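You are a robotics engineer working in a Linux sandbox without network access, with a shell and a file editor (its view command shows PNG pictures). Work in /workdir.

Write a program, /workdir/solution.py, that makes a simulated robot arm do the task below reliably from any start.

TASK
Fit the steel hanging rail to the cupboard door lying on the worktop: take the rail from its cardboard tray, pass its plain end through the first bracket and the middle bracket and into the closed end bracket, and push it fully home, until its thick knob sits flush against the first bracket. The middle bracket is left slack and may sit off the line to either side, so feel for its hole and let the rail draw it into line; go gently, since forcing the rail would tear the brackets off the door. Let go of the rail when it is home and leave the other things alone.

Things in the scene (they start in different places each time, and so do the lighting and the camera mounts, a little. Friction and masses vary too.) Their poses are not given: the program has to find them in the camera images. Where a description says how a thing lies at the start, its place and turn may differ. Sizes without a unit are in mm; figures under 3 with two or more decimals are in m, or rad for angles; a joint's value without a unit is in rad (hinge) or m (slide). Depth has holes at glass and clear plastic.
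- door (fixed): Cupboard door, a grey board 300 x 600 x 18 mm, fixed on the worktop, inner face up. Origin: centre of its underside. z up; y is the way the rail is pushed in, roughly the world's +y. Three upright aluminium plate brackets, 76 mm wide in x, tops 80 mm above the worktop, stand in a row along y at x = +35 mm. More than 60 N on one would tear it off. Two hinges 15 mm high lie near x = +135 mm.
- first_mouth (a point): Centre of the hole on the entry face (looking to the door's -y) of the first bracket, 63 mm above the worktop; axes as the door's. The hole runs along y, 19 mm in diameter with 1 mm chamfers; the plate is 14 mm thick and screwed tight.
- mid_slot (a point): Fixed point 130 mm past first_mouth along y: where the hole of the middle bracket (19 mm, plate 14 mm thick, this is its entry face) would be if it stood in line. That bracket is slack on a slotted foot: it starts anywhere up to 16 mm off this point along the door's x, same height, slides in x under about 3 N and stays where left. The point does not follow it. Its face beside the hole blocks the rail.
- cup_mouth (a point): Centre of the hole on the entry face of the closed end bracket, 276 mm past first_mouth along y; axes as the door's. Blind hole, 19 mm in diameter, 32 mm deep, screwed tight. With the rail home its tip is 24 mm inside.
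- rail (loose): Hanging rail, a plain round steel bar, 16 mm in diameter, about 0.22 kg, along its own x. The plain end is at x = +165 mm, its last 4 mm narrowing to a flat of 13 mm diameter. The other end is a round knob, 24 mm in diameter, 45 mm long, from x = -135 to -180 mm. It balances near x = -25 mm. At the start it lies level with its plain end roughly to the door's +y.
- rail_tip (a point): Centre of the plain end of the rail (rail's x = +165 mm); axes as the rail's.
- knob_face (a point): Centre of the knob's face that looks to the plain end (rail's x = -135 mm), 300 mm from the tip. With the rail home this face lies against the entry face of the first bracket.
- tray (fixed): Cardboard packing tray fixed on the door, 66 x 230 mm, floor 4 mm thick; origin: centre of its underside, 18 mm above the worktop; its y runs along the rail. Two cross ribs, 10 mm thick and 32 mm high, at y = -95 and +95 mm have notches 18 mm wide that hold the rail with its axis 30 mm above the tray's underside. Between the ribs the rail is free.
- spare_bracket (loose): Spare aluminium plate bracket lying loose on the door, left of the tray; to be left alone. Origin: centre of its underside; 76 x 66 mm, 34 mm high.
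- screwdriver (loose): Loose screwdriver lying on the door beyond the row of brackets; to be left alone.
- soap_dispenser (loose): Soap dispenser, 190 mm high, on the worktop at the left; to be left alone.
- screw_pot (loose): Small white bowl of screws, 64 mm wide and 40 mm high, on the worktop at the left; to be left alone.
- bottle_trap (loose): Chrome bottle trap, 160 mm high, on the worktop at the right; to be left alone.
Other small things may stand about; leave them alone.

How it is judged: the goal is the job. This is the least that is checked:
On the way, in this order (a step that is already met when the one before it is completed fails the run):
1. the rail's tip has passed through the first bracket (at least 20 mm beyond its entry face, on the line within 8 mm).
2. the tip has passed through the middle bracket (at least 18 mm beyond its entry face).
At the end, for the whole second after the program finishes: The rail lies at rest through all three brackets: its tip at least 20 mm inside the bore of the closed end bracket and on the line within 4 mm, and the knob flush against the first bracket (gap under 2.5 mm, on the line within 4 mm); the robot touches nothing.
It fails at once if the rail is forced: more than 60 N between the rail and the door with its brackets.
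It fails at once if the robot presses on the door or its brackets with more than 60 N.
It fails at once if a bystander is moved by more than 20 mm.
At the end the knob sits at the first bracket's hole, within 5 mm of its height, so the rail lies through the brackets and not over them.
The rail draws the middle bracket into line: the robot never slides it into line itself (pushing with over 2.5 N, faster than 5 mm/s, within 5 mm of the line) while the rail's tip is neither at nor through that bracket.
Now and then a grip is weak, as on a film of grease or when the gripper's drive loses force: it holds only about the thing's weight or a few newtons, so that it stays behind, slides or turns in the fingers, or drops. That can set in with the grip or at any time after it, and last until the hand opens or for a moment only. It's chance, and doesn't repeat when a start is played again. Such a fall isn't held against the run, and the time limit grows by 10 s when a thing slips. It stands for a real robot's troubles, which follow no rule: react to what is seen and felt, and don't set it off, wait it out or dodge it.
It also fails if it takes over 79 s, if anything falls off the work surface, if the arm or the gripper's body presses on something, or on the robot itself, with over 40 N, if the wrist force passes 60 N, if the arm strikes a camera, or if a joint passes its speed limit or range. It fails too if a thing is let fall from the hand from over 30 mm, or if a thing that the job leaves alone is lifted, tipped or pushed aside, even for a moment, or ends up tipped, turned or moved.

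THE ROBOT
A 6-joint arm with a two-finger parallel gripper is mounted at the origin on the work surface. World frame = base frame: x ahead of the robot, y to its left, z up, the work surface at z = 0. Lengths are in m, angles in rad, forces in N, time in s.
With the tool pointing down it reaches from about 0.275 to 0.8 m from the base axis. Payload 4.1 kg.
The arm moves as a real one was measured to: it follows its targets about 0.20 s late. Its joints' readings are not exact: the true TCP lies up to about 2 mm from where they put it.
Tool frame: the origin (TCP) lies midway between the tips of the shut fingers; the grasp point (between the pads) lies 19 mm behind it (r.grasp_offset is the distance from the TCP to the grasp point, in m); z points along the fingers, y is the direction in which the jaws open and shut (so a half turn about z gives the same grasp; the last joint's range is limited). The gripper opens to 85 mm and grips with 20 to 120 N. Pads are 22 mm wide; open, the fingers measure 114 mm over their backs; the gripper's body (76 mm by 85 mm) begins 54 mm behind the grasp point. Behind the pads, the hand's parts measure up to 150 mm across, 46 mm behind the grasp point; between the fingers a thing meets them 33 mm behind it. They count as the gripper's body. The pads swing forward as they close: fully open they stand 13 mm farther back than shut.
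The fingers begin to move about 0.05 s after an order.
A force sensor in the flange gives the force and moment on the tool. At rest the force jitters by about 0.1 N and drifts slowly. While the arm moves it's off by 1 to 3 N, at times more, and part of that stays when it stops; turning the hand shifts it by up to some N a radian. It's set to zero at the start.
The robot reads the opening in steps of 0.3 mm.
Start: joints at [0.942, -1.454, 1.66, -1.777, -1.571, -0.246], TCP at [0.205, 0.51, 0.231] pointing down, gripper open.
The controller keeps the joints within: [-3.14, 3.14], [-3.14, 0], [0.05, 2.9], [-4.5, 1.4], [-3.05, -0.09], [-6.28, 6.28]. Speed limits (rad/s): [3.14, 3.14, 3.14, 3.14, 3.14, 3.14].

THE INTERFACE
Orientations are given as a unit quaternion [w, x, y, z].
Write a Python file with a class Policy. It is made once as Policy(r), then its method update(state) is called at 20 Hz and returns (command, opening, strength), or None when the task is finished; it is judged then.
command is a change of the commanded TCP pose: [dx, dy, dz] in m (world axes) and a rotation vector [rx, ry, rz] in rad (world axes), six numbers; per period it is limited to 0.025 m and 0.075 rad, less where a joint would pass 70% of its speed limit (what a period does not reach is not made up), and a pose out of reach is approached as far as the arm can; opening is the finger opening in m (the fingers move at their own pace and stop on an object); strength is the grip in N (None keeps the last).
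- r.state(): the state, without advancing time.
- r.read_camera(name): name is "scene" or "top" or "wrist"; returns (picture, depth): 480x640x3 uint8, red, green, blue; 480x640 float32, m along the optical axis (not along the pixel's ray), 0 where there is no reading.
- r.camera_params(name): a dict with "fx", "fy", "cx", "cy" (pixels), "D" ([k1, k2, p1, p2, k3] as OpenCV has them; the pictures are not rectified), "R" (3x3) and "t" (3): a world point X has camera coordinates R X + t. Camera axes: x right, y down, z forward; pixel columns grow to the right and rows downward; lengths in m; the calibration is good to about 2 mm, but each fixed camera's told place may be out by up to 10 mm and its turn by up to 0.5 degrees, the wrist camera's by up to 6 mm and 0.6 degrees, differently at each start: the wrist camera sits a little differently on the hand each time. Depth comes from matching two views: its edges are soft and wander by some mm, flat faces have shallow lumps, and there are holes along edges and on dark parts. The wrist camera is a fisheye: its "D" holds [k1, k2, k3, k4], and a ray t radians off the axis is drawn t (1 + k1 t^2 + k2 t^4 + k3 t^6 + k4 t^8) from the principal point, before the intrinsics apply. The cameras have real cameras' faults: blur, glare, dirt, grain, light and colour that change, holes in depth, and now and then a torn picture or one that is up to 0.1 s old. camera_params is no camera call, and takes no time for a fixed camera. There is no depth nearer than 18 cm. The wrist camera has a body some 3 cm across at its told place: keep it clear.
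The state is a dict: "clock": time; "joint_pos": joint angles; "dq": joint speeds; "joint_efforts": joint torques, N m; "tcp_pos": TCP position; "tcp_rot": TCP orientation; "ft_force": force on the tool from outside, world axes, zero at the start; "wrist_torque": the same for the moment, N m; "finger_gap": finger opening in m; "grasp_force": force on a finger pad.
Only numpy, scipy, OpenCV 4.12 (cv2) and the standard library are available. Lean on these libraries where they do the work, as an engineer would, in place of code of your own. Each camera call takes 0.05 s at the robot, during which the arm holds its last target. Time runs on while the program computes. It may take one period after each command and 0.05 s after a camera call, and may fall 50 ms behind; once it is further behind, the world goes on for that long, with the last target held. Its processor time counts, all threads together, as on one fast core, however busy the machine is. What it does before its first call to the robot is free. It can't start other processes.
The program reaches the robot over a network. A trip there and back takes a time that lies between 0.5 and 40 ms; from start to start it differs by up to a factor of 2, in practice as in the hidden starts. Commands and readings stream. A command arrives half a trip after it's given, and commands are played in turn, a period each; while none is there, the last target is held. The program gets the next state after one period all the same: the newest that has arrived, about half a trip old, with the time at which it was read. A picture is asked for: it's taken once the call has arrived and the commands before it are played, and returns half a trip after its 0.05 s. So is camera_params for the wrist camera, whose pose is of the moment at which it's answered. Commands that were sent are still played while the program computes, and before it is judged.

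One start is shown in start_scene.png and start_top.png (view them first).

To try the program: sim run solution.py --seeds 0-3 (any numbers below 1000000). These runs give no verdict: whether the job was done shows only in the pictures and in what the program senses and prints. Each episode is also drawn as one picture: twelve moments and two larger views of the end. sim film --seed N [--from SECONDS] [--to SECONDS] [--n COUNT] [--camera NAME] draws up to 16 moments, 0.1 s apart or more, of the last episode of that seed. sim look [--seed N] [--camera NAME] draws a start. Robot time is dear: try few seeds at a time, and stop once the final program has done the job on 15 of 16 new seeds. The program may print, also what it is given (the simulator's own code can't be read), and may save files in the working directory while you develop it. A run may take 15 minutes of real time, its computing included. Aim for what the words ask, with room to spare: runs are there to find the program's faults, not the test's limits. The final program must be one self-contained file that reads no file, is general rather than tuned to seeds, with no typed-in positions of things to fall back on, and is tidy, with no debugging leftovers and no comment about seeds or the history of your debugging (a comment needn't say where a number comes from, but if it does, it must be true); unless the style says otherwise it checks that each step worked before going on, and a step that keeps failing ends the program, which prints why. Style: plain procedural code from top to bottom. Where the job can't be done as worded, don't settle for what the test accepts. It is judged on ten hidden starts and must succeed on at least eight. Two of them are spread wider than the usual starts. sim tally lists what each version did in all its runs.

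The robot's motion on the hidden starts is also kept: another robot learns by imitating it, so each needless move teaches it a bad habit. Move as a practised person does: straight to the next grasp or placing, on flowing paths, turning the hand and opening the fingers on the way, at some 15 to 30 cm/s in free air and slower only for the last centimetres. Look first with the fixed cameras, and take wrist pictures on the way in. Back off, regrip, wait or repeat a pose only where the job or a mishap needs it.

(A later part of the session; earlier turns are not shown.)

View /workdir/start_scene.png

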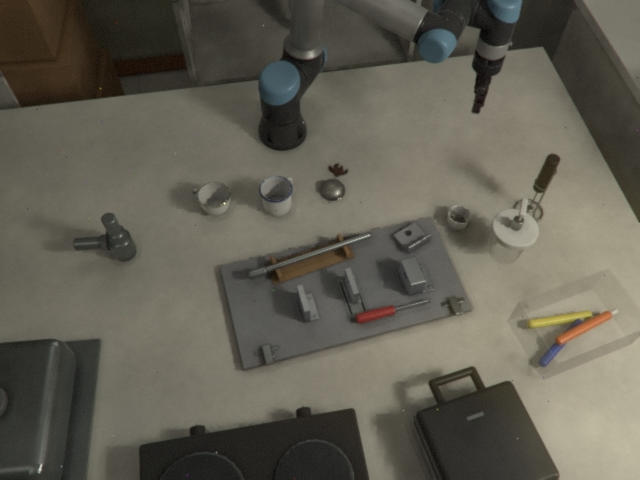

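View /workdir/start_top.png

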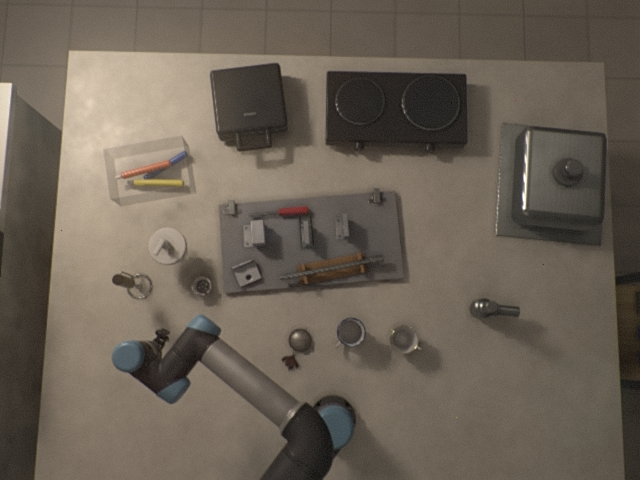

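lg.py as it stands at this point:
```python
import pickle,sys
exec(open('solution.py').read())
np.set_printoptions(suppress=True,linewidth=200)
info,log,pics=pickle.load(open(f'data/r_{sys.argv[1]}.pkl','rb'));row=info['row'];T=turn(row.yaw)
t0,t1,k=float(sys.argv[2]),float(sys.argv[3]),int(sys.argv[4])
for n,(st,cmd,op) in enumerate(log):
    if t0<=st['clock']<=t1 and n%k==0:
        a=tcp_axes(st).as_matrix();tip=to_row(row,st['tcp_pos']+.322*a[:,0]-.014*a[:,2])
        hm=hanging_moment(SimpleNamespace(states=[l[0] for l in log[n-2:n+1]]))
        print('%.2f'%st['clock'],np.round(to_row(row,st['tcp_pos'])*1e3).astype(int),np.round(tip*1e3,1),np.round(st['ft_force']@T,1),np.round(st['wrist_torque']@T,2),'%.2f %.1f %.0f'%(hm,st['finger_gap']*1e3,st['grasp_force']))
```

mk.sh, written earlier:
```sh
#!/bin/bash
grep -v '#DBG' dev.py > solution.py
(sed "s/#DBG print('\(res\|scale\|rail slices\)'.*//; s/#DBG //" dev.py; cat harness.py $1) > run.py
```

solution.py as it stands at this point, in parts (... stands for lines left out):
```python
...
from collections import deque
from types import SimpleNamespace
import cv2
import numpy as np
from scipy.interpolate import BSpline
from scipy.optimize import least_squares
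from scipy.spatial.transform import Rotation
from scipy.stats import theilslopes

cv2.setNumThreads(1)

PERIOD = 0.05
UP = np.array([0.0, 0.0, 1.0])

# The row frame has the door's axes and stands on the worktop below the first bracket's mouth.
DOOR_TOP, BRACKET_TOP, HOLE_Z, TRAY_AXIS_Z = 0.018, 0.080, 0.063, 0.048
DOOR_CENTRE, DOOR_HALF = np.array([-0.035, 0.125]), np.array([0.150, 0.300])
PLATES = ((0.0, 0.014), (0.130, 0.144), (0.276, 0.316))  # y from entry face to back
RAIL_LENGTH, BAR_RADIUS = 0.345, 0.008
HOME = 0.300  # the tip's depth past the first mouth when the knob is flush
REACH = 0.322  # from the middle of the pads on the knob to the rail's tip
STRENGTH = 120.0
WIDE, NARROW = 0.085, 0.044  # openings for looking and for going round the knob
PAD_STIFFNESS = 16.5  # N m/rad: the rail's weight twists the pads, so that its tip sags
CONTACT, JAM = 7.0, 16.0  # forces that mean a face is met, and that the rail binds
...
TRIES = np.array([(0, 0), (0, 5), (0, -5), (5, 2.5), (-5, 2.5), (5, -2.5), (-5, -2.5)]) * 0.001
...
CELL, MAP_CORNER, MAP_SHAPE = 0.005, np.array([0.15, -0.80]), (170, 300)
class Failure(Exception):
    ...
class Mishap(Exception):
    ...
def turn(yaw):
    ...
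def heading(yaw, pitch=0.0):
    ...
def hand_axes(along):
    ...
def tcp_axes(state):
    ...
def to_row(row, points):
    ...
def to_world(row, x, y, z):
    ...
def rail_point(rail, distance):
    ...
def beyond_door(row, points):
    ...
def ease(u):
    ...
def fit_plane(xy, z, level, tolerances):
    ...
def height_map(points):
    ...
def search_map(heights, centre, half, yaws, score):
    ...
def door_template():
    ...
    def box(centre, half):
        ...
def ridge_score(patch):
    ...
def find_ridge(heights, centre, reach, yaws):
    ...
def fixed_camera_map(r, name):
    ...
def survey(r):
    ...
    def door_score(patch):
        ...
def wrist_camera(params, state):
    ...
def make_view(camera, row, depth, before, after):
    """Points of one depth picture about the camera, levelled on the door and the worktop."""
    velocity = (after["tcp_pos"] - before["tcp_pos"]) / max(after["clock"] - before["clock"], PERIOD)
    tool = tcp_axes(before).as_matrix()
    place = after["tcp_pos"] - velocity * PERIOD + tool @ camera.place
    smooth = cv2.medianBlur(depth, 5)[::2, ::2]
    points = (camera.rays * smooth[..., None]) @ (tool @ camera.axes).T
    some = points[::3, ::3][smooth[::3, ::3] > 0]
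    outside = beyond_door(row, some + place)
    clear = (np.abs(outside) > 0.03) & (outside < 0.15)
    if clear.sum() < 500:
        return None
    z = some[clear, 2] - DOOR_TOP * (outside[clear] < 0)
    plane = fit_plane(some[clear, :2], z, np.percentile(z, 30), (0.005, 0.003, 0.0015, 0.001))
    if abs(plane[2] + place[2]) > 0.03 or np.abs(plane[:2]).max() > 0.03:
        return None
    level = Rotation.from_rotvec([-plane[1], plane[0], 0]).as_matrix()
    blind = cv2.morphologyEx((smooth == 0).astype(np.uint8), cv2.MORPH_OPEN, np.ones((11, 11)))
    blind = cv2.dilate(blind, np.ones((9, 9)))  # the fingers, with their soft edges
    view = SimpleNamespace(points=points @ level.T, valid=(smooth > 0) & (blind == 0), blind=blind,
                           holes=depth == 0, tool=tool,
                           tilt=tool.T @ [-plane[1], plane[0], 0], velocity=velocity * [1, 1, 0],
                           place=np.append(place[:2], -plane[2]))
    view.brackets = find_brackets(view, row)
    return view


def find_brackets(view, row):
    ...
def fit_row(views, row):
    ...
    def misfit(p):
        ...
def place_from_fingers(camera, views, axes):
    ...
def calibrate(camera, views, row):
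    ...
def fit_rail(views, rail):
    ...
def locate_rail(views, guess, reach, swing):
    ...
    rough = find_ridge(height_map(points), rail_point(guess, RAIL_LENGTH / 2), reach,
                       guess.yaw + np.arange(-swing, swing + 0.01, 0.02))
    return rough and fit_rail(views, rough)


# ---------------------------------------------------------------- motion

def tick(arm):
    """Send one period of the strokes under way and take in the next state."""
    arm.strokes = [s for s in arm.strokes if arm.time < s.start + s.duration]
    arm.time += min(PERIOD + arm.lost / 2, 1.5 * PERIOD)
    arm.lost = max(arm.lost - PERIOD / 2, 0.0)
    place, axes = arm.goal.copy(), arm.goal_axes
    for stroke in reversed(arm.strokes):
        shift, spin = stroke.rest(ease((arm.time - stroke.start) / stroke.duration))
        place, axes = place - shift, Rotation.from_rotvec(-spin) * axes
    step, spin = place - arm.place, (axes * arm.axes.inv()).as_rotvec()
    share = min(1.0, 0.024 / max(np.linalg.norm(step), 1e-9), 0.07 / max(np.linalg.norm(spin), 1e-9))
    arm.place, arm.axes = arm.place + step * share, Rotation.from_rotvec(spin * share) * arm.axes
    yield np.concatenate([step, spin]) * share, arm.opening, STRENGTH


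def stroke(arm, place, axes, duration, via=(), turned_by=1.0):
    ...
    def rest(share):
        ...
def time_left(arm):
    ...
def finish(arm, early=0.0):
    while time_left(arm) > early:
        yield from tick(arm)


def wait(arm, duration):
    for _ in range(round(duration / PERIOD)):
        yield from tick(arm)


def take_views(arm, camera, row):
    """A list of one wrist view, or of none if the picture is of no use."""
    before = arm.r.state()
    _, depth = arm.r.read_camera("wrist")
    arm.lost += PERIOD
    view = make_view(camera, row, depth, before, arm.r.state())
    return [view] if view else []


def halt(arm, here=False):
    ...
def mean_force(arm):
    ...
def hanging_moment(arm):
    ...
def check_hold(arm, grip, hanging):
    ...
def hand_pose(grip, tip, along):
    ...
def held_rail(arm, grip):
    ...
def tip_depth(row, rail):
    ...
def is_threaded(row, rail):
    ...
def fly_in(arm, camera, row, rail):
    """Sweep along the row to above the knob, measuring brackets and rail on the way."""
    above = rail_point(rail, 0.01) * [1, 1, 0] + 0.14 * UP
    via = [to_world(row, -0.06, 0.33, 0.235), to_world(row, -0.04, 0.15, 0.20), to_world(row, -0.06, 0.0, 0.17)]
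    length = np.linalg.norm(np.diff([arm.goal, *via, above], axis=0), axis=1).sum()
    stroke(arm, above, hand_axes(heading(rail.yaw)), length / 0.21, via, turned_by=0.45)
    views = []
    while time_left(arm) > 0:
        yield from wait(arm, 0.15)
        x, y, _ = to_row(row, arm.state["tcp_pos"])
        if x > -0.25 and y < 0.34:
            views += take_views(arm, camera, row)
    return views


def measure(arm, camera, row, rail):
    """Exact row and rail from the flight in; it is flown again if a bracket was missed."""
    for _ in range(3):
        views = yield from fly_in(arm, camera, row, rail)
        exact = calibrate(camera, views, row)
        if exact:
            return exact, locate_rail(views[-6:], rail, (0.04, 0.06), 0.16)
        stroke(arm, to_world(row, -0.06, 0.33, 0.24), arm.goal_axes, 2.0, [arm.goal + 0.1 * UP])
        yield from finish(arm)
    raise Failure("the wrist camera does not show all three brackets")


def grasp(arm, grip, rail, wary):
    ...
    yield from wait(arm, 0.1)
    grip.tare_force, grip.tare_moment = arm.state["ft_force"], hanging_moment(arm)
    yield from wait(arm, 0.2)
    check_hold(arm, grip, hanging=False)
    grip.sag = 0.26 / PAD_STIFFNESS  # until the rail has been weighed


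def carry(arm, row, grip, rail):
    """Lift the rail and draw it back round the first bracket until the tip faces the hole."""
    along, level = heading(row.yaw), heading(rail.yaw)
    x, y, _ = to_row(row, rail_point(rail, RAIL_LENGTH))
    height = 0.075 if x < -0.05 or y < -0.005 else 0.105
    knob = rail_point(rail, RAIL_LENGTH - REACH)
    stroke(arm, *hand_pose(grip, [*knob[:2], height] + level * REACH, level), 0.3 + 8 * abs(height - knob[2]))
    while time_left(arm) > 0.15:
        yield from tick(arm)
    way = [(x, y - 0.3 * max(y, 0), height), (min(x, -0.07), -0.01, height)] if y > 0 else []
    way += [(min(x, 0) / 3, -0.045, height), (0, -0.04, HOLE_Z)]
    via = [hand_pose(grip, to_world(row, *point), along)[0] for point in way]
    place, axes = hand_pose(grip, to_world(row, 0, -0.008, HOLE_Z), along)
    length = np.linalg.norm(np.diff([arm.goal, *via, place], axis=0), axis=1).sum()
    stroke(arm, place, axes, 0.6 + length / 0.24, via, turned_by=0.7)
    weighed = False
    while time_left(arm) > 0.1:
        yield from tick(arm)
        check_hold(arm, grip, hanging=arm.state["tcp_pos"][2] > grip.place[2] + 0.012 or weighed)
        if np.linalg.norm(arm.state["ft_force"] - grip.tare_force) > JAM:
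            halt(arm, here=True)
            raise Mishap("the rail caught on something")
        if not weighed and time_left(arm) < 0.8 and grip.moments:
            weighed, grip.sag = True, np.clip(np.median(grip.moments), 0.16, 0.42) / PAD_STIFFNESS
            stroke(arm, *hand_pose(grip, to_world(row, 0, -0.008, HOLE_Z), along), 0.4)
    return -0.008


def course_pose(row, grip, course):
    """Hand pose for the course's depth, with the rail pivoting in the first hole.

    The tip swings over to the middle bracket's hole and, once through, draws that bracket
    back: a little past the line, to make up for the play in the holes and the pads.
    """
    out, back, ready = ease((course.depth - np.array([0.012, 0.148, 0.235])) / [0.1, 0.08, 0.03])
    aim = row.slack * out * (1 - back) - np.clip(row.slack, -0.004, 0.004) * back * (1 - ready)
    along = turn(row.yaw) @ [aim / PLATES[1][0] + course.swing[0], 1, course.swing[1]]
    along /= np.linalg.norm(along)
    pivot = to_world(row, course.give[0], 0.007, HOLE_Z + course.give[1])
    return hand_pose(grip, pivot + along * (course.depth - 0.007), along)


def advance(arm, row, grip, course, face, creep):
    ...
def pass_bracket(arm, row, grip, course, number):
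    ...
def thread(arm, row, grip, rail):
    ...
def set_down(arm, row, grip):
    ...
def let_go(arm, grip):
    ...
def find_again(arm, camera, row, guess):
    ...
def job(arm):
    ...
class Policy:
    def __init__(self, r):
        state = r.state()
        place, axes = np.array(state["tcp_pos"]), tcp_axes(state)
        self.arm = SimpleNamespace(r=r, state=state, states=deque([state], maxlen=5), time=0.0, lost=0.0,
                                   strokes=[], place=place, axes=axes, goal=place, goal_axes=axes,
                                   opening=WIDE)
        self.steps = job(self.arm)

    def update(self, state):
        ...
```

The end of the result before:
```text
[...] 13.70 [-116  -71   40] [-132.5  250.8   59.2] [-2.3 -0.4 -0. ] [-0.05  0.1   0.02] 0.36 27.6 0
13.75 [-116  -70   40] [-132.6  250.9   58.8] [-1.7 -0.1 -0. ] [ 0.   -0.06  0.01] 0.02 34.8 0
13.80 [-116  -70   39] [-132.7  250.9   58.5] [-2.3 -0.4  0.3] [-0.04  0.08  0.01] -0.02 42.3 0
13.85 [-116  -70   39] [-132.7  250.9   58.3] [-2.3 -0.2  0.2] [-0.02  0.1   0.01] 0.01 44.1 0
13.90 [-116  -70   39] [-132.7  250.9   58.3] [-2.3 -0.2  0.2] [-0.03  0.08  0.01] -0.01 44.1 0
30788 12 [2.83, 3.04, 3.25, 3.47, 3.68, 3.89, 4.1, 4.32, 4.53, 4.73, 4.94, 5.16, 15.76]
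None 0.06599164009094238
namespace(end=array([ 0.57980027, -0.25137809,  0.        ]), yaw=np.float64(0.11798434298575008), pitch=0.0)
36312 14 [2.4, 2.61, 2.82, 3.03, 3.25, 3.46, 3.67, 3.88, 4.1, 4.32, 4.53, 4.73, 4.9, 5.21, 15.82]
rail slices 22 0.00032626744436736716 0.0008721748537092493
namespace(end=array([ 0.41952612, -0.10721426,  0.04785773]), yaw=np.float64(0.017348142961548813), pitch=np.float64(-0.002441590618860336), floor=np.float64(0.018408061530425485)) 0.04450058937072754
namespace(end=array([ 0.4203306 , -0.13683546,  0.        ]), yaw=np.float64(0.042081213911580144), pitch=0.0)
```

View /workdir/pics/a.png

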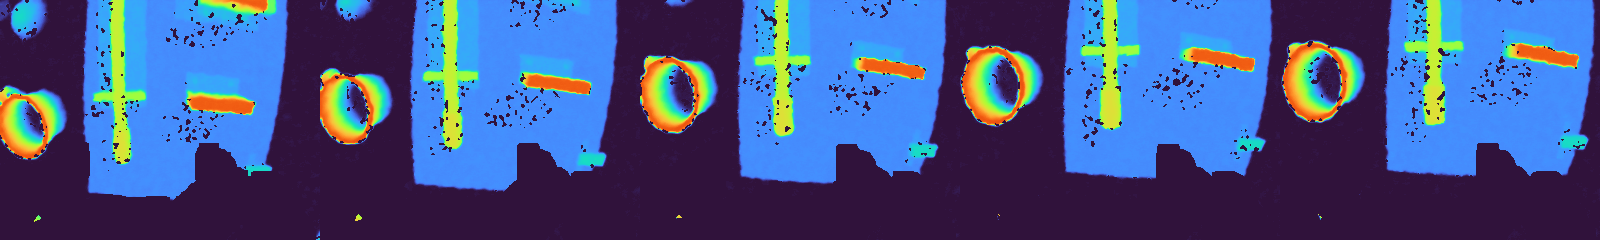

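```bash
cd /workdir; python3 - <<'E'
s=open('dev.py').read()
def rep(a,b):
    global s
    assert a in s,a
    s=s.replace(a,b)
rep('''def tick(arm):
    """Send one period of the strokes under way and take in the next state."""''','''def tick(arm, extra=0.0):
    """Send one period, and some extra time, of the strokes under way; take in the next state."""''')
rep('''    arm.time += min(PERIOD + arm.lost / 2, 1.5 * PERIOD)
    arm.lost = max(arm.lost - PERIOD / 2, 0.0)
''','''    arm.time += PERIOD + extra
''')
rep("    arm.lost += PERIOD\n","")
rep(" time=0.0, lost=0.0,"," time=0.0,")
rep('''    while time_left(arm) > 0:
        yield from wait(arm, 0.15)
        x, y, _ = to_row(row, arm.state["tcp_pos"])
        if x > -0.25 and y < 0.34:
            views += take_views(arm, camera, row)
    return views
''','''    while to_row(row, arm.state["tcp_pos"])[1] > 0.35 or to_row(row, arm.state["tcp_pos"])[0] < -0.25:
        yield from tick(arm)
        if time_left(arm) <= 0:
            break
    while time_left(arm) > 0.2:
        yield from wait(arm, 0.1)
        yield from tick(arm, PICTURE_TIME / 2)  # the hand keeps its pace across the camera's pause
        views += take_views(arm, camera, row)
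        yield from tick(arm, PICTURE_TIME / 2)
    return views
''')
rep("PERIOD = 0.05\n","PERIOD, PICTURE_TIME = 0.05, 0.065\n")
rep('''            return exact, locate_rail(views[-6:], rail, (0.04, 0.06), 0.16)
''','''            yield from tick(arm)
            rail.end, rail.yaw = to_world(exact, *to_row(row, rail.end)), rail.yaw + exact.yaw - row.yaw
            return exact, locate_rail(views[-5:], rail, (0.04, 0.0), 0.16)
''')
rep("    blind = cv2.dilate(blind, np.ones((9, 9)))  # the fingers, with their soft edges\n","    blind = cv2.dilate(blind, np.ones((9, 9)))  # the fingers, with their soft edges\n    blind[:len(blind) // 2] = 0\n")
a=s.index("def carry");b=s.index("def course_pose")
s=s[:a]+'''def carry(arm, row, grip, rail):
    """Lift the rail and draw it back round the first bracket; returns the tip's depth."""
    along, level = heading(row.yaw), heading(rail.yaw)
    knob = rail_point(rail, RAIL_LENGTH - REACH)
    x, y, z = to_row(row, rail_point(rail, RAIL_LENGTH))
    height = max(0.075 if x < -0.05 or y < -0.005 else 0.105, z + 0.012, knob[2] + 0.012)
    stroke(arm, *hand_pose(grip, [*knob[:2], height] + level * REACH, level), 0.3 + 8 * (height - knob[2]))
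    way = [(x, 0.7 * y, height), (min(x, -0.07), -0.01, height)] if y > 0 else []
    way += [(min(x, 0) / 3, -0.045, height), (0, -0.04, HOLE_Z), (0, -0.008, HOLE_Z)]
    *via, place = [hand_pose(grip, to_world(row, *point), along)[0] for point in way]
    length = np.linalg.norm(np.diff([arm.goal, *via, place], axis=0), axis=1).sum()

    def watch(early):
        while time_left(arm) > early:
            yield from tick(arm)
            held = held_rail(arm, grip)
            lifted = held.end[2] > rail.end[2] + 0.005 and rail_point(held, RAIL_LENGTH)[2] > z + 0.003
            check_hold(arm, grip, hanging=lifted or bool(grip.moments))
            if np.linalg.norm(arm.state["ft_force"] - grip.tare_force) > JAM:
                halt(arm, here=True)
                raise Mishap("the rail caught on something")

    yield from watch(0.3)
    stroke(arm, place, hand_pose(grip, place, along)[1], 0.6 + length / 0.24, via, turned_by=0.7)
    yield from watch(0.8)
    if grip.moments:
        grip.sag = np.clip(np.median(grip.moments), 0.16, 0.42) / PAD_STIFFNESS
    stroke(arm, *hand_pose(grip, to_world(row, *way[-1]), along), 0.4)
    yield from watch(0.1)
    return way[-1][1]


'''+s[b:]
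open('dev.py','w').write(s)
E
sed -i 's/x,y,z=to_row(_info\[.row.\],/x,y,z=1e3*to_row(_info["row"],/' inj.py
cat > ri.sh <<'E'
#!/bin/bash
sed "s/__SC__/$1/" inj.py > inj_.py; ./mk.sh inj_.py; sim run run.py --seeds $2 | grep -v 'mount\|drawn\|^ *[-0-9. ]*\]$\|printed' | sed 's/np.float64//g; s/namespace//; s/(forces smoothed.*limit)//' | sed -E 's/([0-9]\.[0-9]{4})[0-9]+/\1/g'
E
chmod +x ri.sh; ./ri.sh "{29852:('y<60',.0235,99),60156:('y<-20 and x>-60',.03,.4),19512:('y>60 and x>-20',.03,.4),30788:('y>60 and x>-20',.0238,99)}" 0-3
```

```text
seed 0: ran (22.62 s, 0.18 s of it while the program computed)
  peaks : {'wrist_N': 13.69, 'joint_speed': 0.24}
    row (origin=array([ 0.5746, -0.0133,  0.        ]), yaw=(-0.1487), slack=(-0.0029)) 8
    grasp t=4.4 [-0.1082 -0.0518  0.0476] yaw 0.054 pitch -0.0006 floor 0.0184
    INJECT ('y<60', 0.0235, 99) 7.64
    7.7 s: the grip has lost its force
    again [-0.0895 -0.3603   0.0113] -0.0010 0.0760 0.0003 -0.0163 False -0.0029
    grasp t=10.9 [-0.0896 -0.3604  0.0114] yaw -0.001 pitch 0.0761 floor 0.0004
     face 0.000 True t=15.7 depth 0.0070 sag 0.0172 [0. 0.]
     face 0.130 True t=17.4 depth 0.1366 sag 0.0172 [0. 0.]
     face 0.276 True t=19.2 depth 0.2825 sag 0.0172 [0. 0.]
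     face 0.300 False t=20.1 depth 0.3023 sag 0.0172 [0. 0.]
    final ((0.3010), (0.3022), array([0.0011 , 0.0060, 0.0610]), (0.0004), (0.0008))
    The rail is home.
    key 29852
seed 1: ran (25.37 s, 0.17 s of it while the program computed)
  peaks : {'wrist_N': 13.37, 'joint_speed': 0.3}
    row (origin=array([0.5925, 0.0442, 0.        ]), yaw=(0.0047), slack=(-0.0066)) 8
    grasp t=4.3 [-0.1087 -0.145   0.0476] yaw 0.088 pitch -0.0003 floor 0.0185
    INJECT ('y<-20 and x>-60', 0.03, 0.4) 7.74
    7.8 s: the grip has lost its force
    again [ 0.0507 -0.3808  0.0111] 0.1707 0.0694 0.0005 -0.0416 False -0.0066
    grasp t=13.9 [ 0.0508 -0.3809  0.0111] yaw 0.171 pitch 0.0694 floor 0.0006
     face 0.000 True t=18.4 depth 0.0070 sag 0.0173 [0. 0.]
     face 0.130 True t=20.1 depth 0.1365 sag 0.0173 [0. 0.]
     face 0.276 True t=21.9 depth 0.2826 sag 0.0173 [0. 0.]
     face 0.300 False t=22.9 depth 0.3016 sag 0.0173 [0. 0.]
    final ((0.2999), (0.3016), array([0.0009, 0.0049, 0.0612]), (0.0024), (2.1014e-05))
    The rail is home.
    key 60156
seed 2: ran (22.18 s, 0.19 s of it while the program computed)
  peaks : {'wrist_N': 54.16, 'joint_speed': 0.28}
    row (origin=array([0.6021, 0.0133, 0.        ]), yaw=(0.0254), slack=(0.0106)) 8
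    grasp t=4.4 [-0.113  -0.1064  0.0476] yaw 0.025 pitch -0.0004 floor 0.0184
     face 0.000 True t=9.1 depth 0.0060 sag 0.0156 [0. 0.]
    INJECT ('y>60 and x>-20', 0.03, 0.4) 9.79
    9.9 s: the knob is not between the fingers
    again [-0.0216 -0.2602  0.0104 ] -0.0902 0.1896 0.0002 0.0771 True 0.0106
    grasp t=12.5 [-0.0216 -0.2603  0.0105] yaw -0.090 pitch 0.1897 floor 0.0003
     face 0.130 True t=17.1 depth 0.1368 sag 0.0158 [0. 0.]
     face 0.276 True t=18.9 depth 0.2826 sag 0.0158 [0. 0.]
     face 0.300 False t=19.7 depth 0.2999 sag 0.0158 [0. 0.]
    final ((0.3011), (0.2999), array([0.0008, 0.0062, 0.0614]), (-0.0096), (0.0002))
    The rail is home.
    key 19512
seed 3: ran (39.14 s, 0.26 s of it while the program computed)
  peaks : {'wrist_N': 11.74, 'joint_speed': 0.32}
    row (origin=array([ 0.6889, -0.0945,  0.        ]), yaw=(0.1390), slack=(-0.0118)) 7
    grasp t=4.7 [-0.1248 -0.0811  0.0478] yaw -0.031 pitch -0.0009 floor 0.0185
     face 0.000 True t=9.5 depth 0.0070 sag 0.0177 [0. 0.]
    INJECT ('y>60 and x>-20', 0.0238, 99) 10.16
     face 0.130 True t=11.2 depth 0.1361 sag 0.0177 [0. 0.]
     face 0.276 True t=13.0 depth 0.2826 sag 0.0177 [0. 0.]
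     face 0.300 True t=14.3 depth 0.3066 sag 0.0177 [0. 0.]
    14.3 s: the knob did not meet the first bracket
    again [ 0.0088 -0.2541  0.0101] 0.0360 0.1997 0.0003 0.0837 True -0.0118
    grasp t=29.4 [ 0.0089 -0.2542  0.0101] yaw 0.036 pitch 0.1998 floor 0.0003
     face 0.130 True t=34.1 depth 0.1365 sag 0.0158 [0. 0.]
     face 0.276 True t=35.9 depth 0.2827 sag 0.0158 [0. 0.]
     face 0.300 False t=36.5 depth 0.2987 sag 0.0158 [0. 0.]
    final ((0.2996), (0.2986), array([-0.0005,  0.0046,  0.0619 ]), (0.0016), (-0.0017))
    The rail is home.
    key 30788
4 run
```

```bash
cd /workdir; python3 lg.py 19512 9.8 11 2;  python3 lg.py 19512 13.6 16.4 1;python3 lg.py 30788 14.5 29.5 10; python3 lg.py 30788 31 33 2
```

View /workdir/pics/film_28_3.png

```text
9.84 [ -12 -252   49] [ 3.6 69.1 68. ] [ 0.3 -0.2 -2.2] [-0.3   0.03 -0.01] 0.27 20.0 118
9.94 [ -15 -236   49] [ 5.6 84.6 68.1] [-0.1 -0.5 -0.5] [-0.01  0.04  0.01] 0.01 29.9 0
10.04 [ -17 -223   49] [ 7.2 98.3 68.1] [0.  1.5 0.6] [0.1  0.01 0.  ] 0.05 29.9 0
10.14 [ -17 -214   49] [  8.  106.4  68.1] [ 0.3  0.6 -0.5] [ 0.05  0.02 -0.01] 0.02 29.9 0
10.24 [ -17 -211   49] [  8.4 109.8  68. ] [ 0.1 -0.3  0.3] [ 0.01  0.02 -0.  ] 0.03 29.9 0
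10.34 [ -18 -210   47] [  8.6 111.1  66.4] [0.2 0.2 0.3] [-0.01  0.01  0.01] 0.02 25.2 0
10.44 [ -18 -209   44] [  8.6 111.5  63.5] [0.5 0.1 0.2] [-0.04  0.01  0.  ] 0.00 10.4 0
10.54 [ -18 -209   41] [  8.7 111.8  59.9] [0.1 0.3 0.1] [-0.04  0.01  0.  ] -0.00 0.0 0
10.64 [ -18 -209   37] [  8.7 111.8  56. ] [ 0.7  0.4 -0.1] [-0.02  0.    0.01] 0.02 0.0 0
10.74 [ -18 -209   33] [  8.6 111.8  52. ] [0.6 0.5 0. ] [-0.04  0.02  0.01] 0.02 0.0 0
10.84 [ -18 -209   29] [  8.7 111.8  48.1] [-0.4  0.4  8.9] [0.12 0.05 0.01] 0.00 -0.0 5
10.94 [ -16 -209   27] [ 10.1 111.3  45.9] [-1.3  6.4 41.4] [1.67 0.32 0.09] -1.09 -0.0 20
13.62 [ -19 -236   33] [  9.   76.8 106.8] [ 0.6 -0.2  0.1] [-0.34  0.02  0.01] -0.03 44.1 0
13.68 [ -19 -236   30] [  8.9  76.7 104.2] [ 0.9  0.1 -0.1] [-0.32  0.04  0.  ] -0.01 44.1 0
13.72 [ -19 -236   28] [  8.9  76.6 101.9] [-0.1  0.1 -0.5] [-0.31  0.04  0.  ] -0.01 44.1 0
13.78 [ -19 -236   25] [ 8.9 76.6 99.9] [0.7 0.4 0.1] [-0.32  0.03  0.  ] -0.02 44.1 0
13.82 [ -19 -236   23] [ 8.9 76.5 97.9] [ 0.5 -0.5 -0.1] [-0.32  0.03  0.  ] -0.01 44.1 0
13.88 [ -19 -236   21] [ 8.9 76.5 95.9] [ 0.2  0.2 -0.2] [-0.31  0.03  0.  ] -0.02 44.1 0
13.93 [ -19 -236   20] [ 8.9 76.5 94.1] [0.6 0.5 0.2] [-0.31  0.02  0.02] -0.01 44.1 0
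13.97 [ -19 -236   18] [ 8.9 76.5 92.2] [0.2 0.4 0.1] [-0.32  0.04  0.01] -0.02 44.1 0
14.03 [ -19 -236   16] [ 8.9 76.5 90.4] [-0.2  0.1 -0. ] [-0.3   0.03  0.01] -0.01 44.1 0
14.07 [ -19 -236   14] [ 8.9 76.5 88.6] [0.5 0.2 0.3] [-0.3   0.03  0.01] -0.02 44.1 0
14.12 [ -19 -236   12] [ 8.9 76.5 87. ] [ 0.4  0.3 -0.1] [-0.32  0.04  0.  ] -0.03 44.1 0
14.18 [ -19 -236   11] [ 8.9 76.5 85.4] [0.8 0.2 0.4] [-0.3   0.04  0.01] -0.01 44.1 0
14.22 [ -19 -236   10] [ 8.9 76.5 84. ] [0.2 0.3 0. ] [-0.31  0.04  0.01] -0.03 44.1 0
14.28 [ -19 -236    8] [ 8.9 76.5 82.7] [ 0.1  0.2 -0.3] [-0.31  0.04 -0.  ] -0.02 44.1 0
14.32 [ -19 -236    7] [ 8.9 76.5 81.7] [ 0.5  0.8 -0.2] [-0.33  0.02  0.01] -0.02 44.1 0
14.38 [ -19 -236    6] [ 8.9 76.5 80.8] [ 0.5 -0.   0.1] [-0.32  0.04 -0.01] -0.00 44.1 0
14.43 [ -19 -236    6] [ 8.8 76.5 80.1] [0.5 0.2 0.2] [-0.31  0.02  0.01] -0.01 44.1 0
14.47 [ -19 -236    5] [ 8.9 76.5 79.7] [0.3 0.2 0.1] [-0.32  0.03  0.  ] -0.02 44.1 0
14.53 [ -19 -236    5] [ 8.9 76.5 79.4] [ 0.2  0.4 -0.1] [-0.32  0.03  0.01] -0.01 39.1 0
14.57 [ -19 -236    5] [ 8.9 76.5 79.3] [0.3 0.4 0.3] [-0.32  0.03  0.02] -0.01 31.9 0
14.62 [ -19 -236    5] [ 8.9 76.5 79.1] [0.3 0.4 0.3] [-0.32  0.02  0.02] -0.01 24.4 0
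14.68 [ -19 -236    5] [ 9.  76.4 79.2] [-0.3  0.7  5.6] [0.01 0.16 0.2 ] -0.01 19.7 118
14.72 [ -19 -236    5] [ 9.  76.4 79.3] [-0.5  0.3  5.3] [0.01 0.2  0.21] -0.33 19.7 117
14.78 [ -19 -236    5] [ 9.  76.4 79.3] [-0.7  0.3  5.5] [0.   0.22 0.22] -0.31 19.7 118
14.82 [ -19 -236    5] [ 9.  76.4 79.3] [-0.6  0.3  4.9] [-0.01  0.21  0.21] -0.31 19.7 117
14.88 [ -19 -236    5] [ 9.  76.5 79.2] [0.1 0.5 2.9] [-0.09  0.04  0.16] -0.30 19.7 118
14.93 [ -19 -236    5] [ 8.8 76.5 79. ] [-0.3  0.4 -0.4] [-0.28  0.09  0.14] -0.23 19.7 118
14.97 [ -19 -236    6] [ 8.7 76.6 78.7] [-0.3 -0.1 -1. ] [-0.38  0.08  0.07] -0.04 19.7 118
15.03 [ -19 -236    7] [ 8.6 76.7 78.5] [-0.5 -0.1 -1.2] [-0.35  0.07  0.05] 0.06 19.7 118
15.07 [ -19 -237    8] [ 8.5 76.9 78.3] [-0.1  0.3 -1.2] [-0.38  0.06  0.05] 0.03 19.7 118
15.12 [ -19 -237   10] [ 8.3 77.  78. ] [-0.3  0.2 -0.9] [-0.37  0.04  0.02] 0.08 19.7 118
15.18 [ -19 -237   12] [ 8.1 77.2 77.7] [-0.5  0.5 -1.6] [-0.37  0.04 -0.01] 0.08 19.7 118
15.22 [ -19 -238   15] [ 7.8 77.4 77.3] [ 0.7  0.4 -1.5] [-0.35  0.01 -0.03] 0.09 19.7 118
15.28 [ -18 -238   18] [ 7.6 77.6 76.9] [-0.2  0.2 -1.9] [-0.34  0.02 -0.03] 0.08 19.7 118
15.32 [ -18 -239   21] [ 7.3 77.7 76.4] [-0.   0.9 -0.9] [-0.35 -0.01 -0.01] 0.10 19.7 118
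15.38 [ -18 -239   24] [ 7.  77.8 75.9] [ 0.1  1.1 -1.2] [-0.34  0.01 -0.02] 0.12 19.7 118
15.43 [ -17 -240   27] [ 6.6 77.9 75.4] [ 0.7  0.6 -1.5] [-0.34 -0.   -0.03] 0.13 19.7 118
15.47 [ -17 -240   31] [ 6.3 78.  74.9] [-0.4  0.1 -0.7] [-0.35  0.01 -0.02] 0.16 19.7 118
15.53 [ -17 -241   34] [ 6.  77.9 74.4] [-0.1 -0.2 -2.2] [-0.35 -0.02 -0.04] 0.19 19.7 118
15.57 [ -16 -242   37] [ 5.7 77.9 73.9] [-0.2  0.7 -1.6] [-0.35 -0.02 -0.04] 0.21 19.7 118
15.62 [ -16 -242   40] [ 5.4 77.8 73.4] [ 0.3  0.2 -1.7] [-0.34  0.01 -0.02] 0.23 19.7 118
15.68 [ -16 -243   43] [ 5.1 77.7 73. ] [ 0.9  1.  -2.1] [-0.33  0.01 -0.02] 0.23 19.7 118
15.72 [ -16 -243   45] [ 4.9 77.5 72.6] [ 0.6  0.4 -1.8] [-0.34 -0.02 -0.02] 0.24 19.7 118
15.78 [ -15 -243   47] [ 4.6 77.4 72.3] [ 0.5  0.8 -2. ] [-0.31 -0.   -0.02] 0.26 19.7 118
15.82 [ -15 -244   49] [ 4.5 77.3 72. ] [ 0.2  1.1 -1.7] [-0.31  0.    0.  ] 0.25 19.7 118
15.88 [ -15 -244   50] [ 4.3 77.2 71.8] [ 0.1  1.  -1.7] [-0.3  -0.   -0.02] 0.26 19.7 118
15.93 [ -15 -244   51] [ 4.3 77.2 71.7] [ 0.5  0.7 -1.5] [-0.34 -0.02 -0.01] 0.25 19.7 118
15.97 [ -15 -243   52] [ 4.3 77.7 71.6] [ 0.6  0.1 -1.9] [-0.38 -0.03 -0.03] 0.26 19.7 118
16.02 [ -15 -242   52] [ 4.5 78.8 71.5] [ 0.5 -0.4 -1.5] [-0.39 -0.03 -0.03] 0.29 19.7 118
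16.07 [ -16 -240   52] [ 4.8 81.  71.4] [ 0.2 -0.2 -1.8] [-0.4  -0.01 -0.  ] 0.27 19.7 118
16.12 [ -16 -237   52] [ 5.3 84.4 71.4] [ 0.1 -0.6 -2.2] [-0.4   0.01 -0.01] 0.27 19.7 118
16.18 [ -17 -232   52] [ 6.  89.  71.4] [ 0.  -0.4 -2. ] [-0.36  0.03 -0.02] 0.28 19.7 118
16.23 [ -17 -227   52] [ 6.6 94.3 71.4] [ 0.2 -0.7 -1.9] [-0.31  0.04 -0.02] 0.27 19.7 118
16.27 [ -17 -221   52] [ 7.3 99.8 71.4] [ 0.2 -0.3 -2. ] [-0.28  0.04 -0.01] 0.26 19.7 118
16.32 [ -17 -216   52] [  7.8 105.2  71.5] [ 0.6  0.5 -1.5] [-0.26  0.03 -0.  ] 0.26 19.7 118
16.38 [ -17 -210   52] [  8.3 110.2  71.4] [ 0.5  0.  -1.9] [-0.25  0.01 -0.02] 0.26 19.7 118
14.86 [  0 -13  51] [ -0.1 308.9  70.5] [-1.  -0.4 -1.2] [-0.03  0.02  0.  ] 0.01 44.1 0
15.36 [  0 -16 124] [  0.5 306.4 139.8] [-0.5  0.5 -0.2] [-0.01  0.02 -0.  ] 0.00 63.2 0
15.92 [  0 -17 160] [  0.  305.4 173.8] [-0.3  0.  -0.6] [-0.    0.01  0.01] 0.00 85.0 0
16.53 [  0 -14 163] [  0.  307.9 177.2] [-0.9 -0.3 -1.5] [-0.07  0.01  0.01] -0.01 85.0 0
17.03 [  1  41 235] [  0.7 362.7 249.1] [-0.7  0.4  0.3] [-0.01  0.02  0.02] 0.01 85.0 0
17.53 [  0 105 320] [  0.4 427.5 333.8] [-1.1  0.3 -0.7] [0.06 0.01 0.  ] 0.04 85.0 0
18.10 [  0 107 321] [  0.1 428.6 335.2] [-1.8  1.1  0.5] [0.05 0.01 0.01] 0.02 85.0 0
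18.60 [  1  48 245] [  0.7 370.1 258.8] [ 0.1  1.3 -0.2] [0.   0.01 0.  ] 0.01 85.0 0
19.10 [  0 -10 169] [  0.2 312.2 182.9] [-0.9  0.1 -1. ] [-0.05 -0.    0.  ] -0.02 85.0 0
19.72 [  0 -17 160] [  0.  305.5 174. ] [-0.5  0.3  0.1] [0.01 0.01 0.01] -0.01 85.0 0
20.22 [  0  12 197] [  0.4 333.7 211. ] [-0.9  0.5 -2.1] [-0.05  0.01  0.01] -0.02 85.0 0
20.72 [  1  85 294] [  0.7 407.4 307.6] [-2.3  0.1 -0.6] [0.03 0.01 0.01] 0.01 85.0 0
21.28 [  0 113 329] [  0.  434.9 343.4] [-1.2  0.2 -0.1] [0.02 0.01 0.  ] 0.02 85.0 0
21.78 [  1  76 282] [  0.5 398.3 295.7] [-0.3  1.  -0.2] [0.03 0.01 0.01] 0.01 85.0 0
22.28 [  0   8 192] [  0.5 329.7 205.8] [-1.1  0.9  0.1] [-0.04  0.02  0.01] -0.03 85.0 0
22.85 [  0 -16 160] [  0.  305.6 174.3] [-0.4  0.7 -0.1] [-0.    0.02  0.02] -0.01 85.0 0
23.41 [  0  -9 170] [  0.1 313.3 184.2] [-0.5 -0.7 -1.7] [-0.05  0.02  0.01] -0.02 85.0 0
23.91 [  1  56 256] [  0.8 378.3 269.6] [-0.1  1.  -0.2] [-0.    0.01  0.01] 0.01 85.0 0
24.41 [  0 110 326] [  0.2 432.2 339.9] [-0.6  0.7 -0.2] [0.03 0.03 0.  ] 0.03 85.0 0
24.97 [  1  87 311] [ -0.7 408.9 325.2] [-0.8  2.2  0.6] [0.08 0.01 0.  ] 0.04 85.0 0
25.47 [  4 -33 226] [ -3.8 288.7 240. ] [0.  0.5 0.9] [-0.03  0.    0.  ] -0.01 85.0 0
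25.97 [   5 -121  163] [ -7.5 200.8 177.5] [ 0.  -0.1 -1.8] [-0.08  0.01 -0.  ] -0.03 85.0 0
26.53 [   4 -114  175] [ -8.3 207.4 189.4] [-1.1 -0.4 -1.2] [-0.07  0.01  0.  ] -0.02 85.0 0
27.03 [  2 -47 266] [-10.4 274.9 279.7] [-0.3 -0.6 -0.8] [ 0.01 -0.    0.01] 0.02 85.0 0
27.53 [  0   0 328] [-12.8 321.5 341.5] [-1.1  0.4 -0.9] [0.03 0.02 0.  ] 0.04 85.0 0
28.09 [  1 -33 305] [-11.  288.6 318.9] [-0.4  0.6 -0.4] [0.07 0.01 0.01] 0.03 85.0 0
28.59 [   6 -155  217] [ -5.  166.8 231. ] [-0.4  0.4 -1.4] [-0.03  0.01  0.02] -0.01 85.0 0
29.09 [   7 -230  162] [ -2.5  91.5 176.1] [-0.8  0.  -0.4] [-0.05  0.01  0.01] -0.03 85.0 0
31.01 [   8 -230   16] [-3.2 83.  93.6] [-0.8  0.6  0.1] [-0.32 -0.01  0.  ] -0.02 44.1 0
31.11 [   8 -230   13] [-3.2 83.  90.2] [-0.2  0.2  0.1] [-0.34 -0.    0.  ] -0.02 44.1 0
31.21 [   8 -230   10] [-3.2 83.  87.2] [-0.6  0.5  0.3] [-0.32  0.01  0.  ] -0.01 44.1 0
31.31 [   8 -230    7] [-3.3 83.  84.9] [-0.8  0.4 -0.1] [-0.33 -0.01 -0.  ] -0.02 44.1 0
31.41 [   8 -230    6] [-3.3 83.  83.3] [-0.9  0.6 -0. ] [-0.33  0.01  0.02] -0.01 44.1 0
31.51 [   8 -230    5] [-3.3 83.  82.7] [-0.7  0.5 -0.1] [-0.33  0.    0.02] -0.02 39.1 0
31.61 [   8 -230    5] [-3.3 83.  82.4] [-0.6  0.5  0.3] [-0.31  0.07  0.02] -0.02 24.4 0
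31.71 [   8 -230    5] [-3.1 82.9 82.5] [-1.2  0.1  3.4] [-0.16  0.08  0.06] -0.20 19.7 118
31.81 [   8 -230    5] [-3.2 82.9 82.5] [-1.3  0.2  3.2] [-0.13  0.08  0.05] -0.20 19.7 118
31.91 [   8 -230    5] [-3.2 83.  82.2] [-0.5  0.3 -0.8] [-0.29 -0.03 -0.  ] -0.16 19.7 118
32.01 [   8 -230    7] [-3.4 83.2 81.6] [-0.6  0.5 -1.4] [-0.37 -0.02 -0.03] 0.02 19.7 118
32.11 [   9 -231   10] [-3.6 83.6 80.8] [-0.6 -0.6 -1.1] [-0.41  0.01  0.01] 0.07 19.7 118
32.21 [  10 -231   15] [-3.9 84.  79.8] [-1.4  0.3 -1.6] [-0.38  0.01  0.03] 0.12 19.7 118
32.31 [  11 -232   21] [-4.2 84.4 78.6] [-1.1 -0.1 -1.7] [-0.34  0.05  0.05] 0.08 19.7 118
32.41 [  13 -233   27] [-4.5 84.6 77.2] [-1.4  0.1 -1.8] [-0.35  0.01  0.02] 0.12 19.7 118
32.51 [  14 -234   33] [-4.8 84.6 75.8] [-1.5 -0.2 -2.5] [-0.34  0.02  0.04] 0.17 19.7 118
32.61 [  15 -235   40] [-5.1 84.4 74.4] [-1.  -0.6 -2.6] [-0.34  0.02  0.05] 0.21 19.7 118
32.71 [  16 -236   45] [-5.4 84.1 73.3] [-0.   0.6 -1.9] [-0.34  0.    0.03] 0.24 19.7 118
32.81 [  17 -237   49] [-5.5 83.8 72.4] [-1.1  0.6 -2. ] [-0.34 -0.03  0.01] 0.28 19.7 118
32.91 [  18 -237   51] [-5.6 83.8 72. ] [-0.6  0.1 -2.6] [-0.37 -0.   -0.  ] 0.29 19.7 118
```

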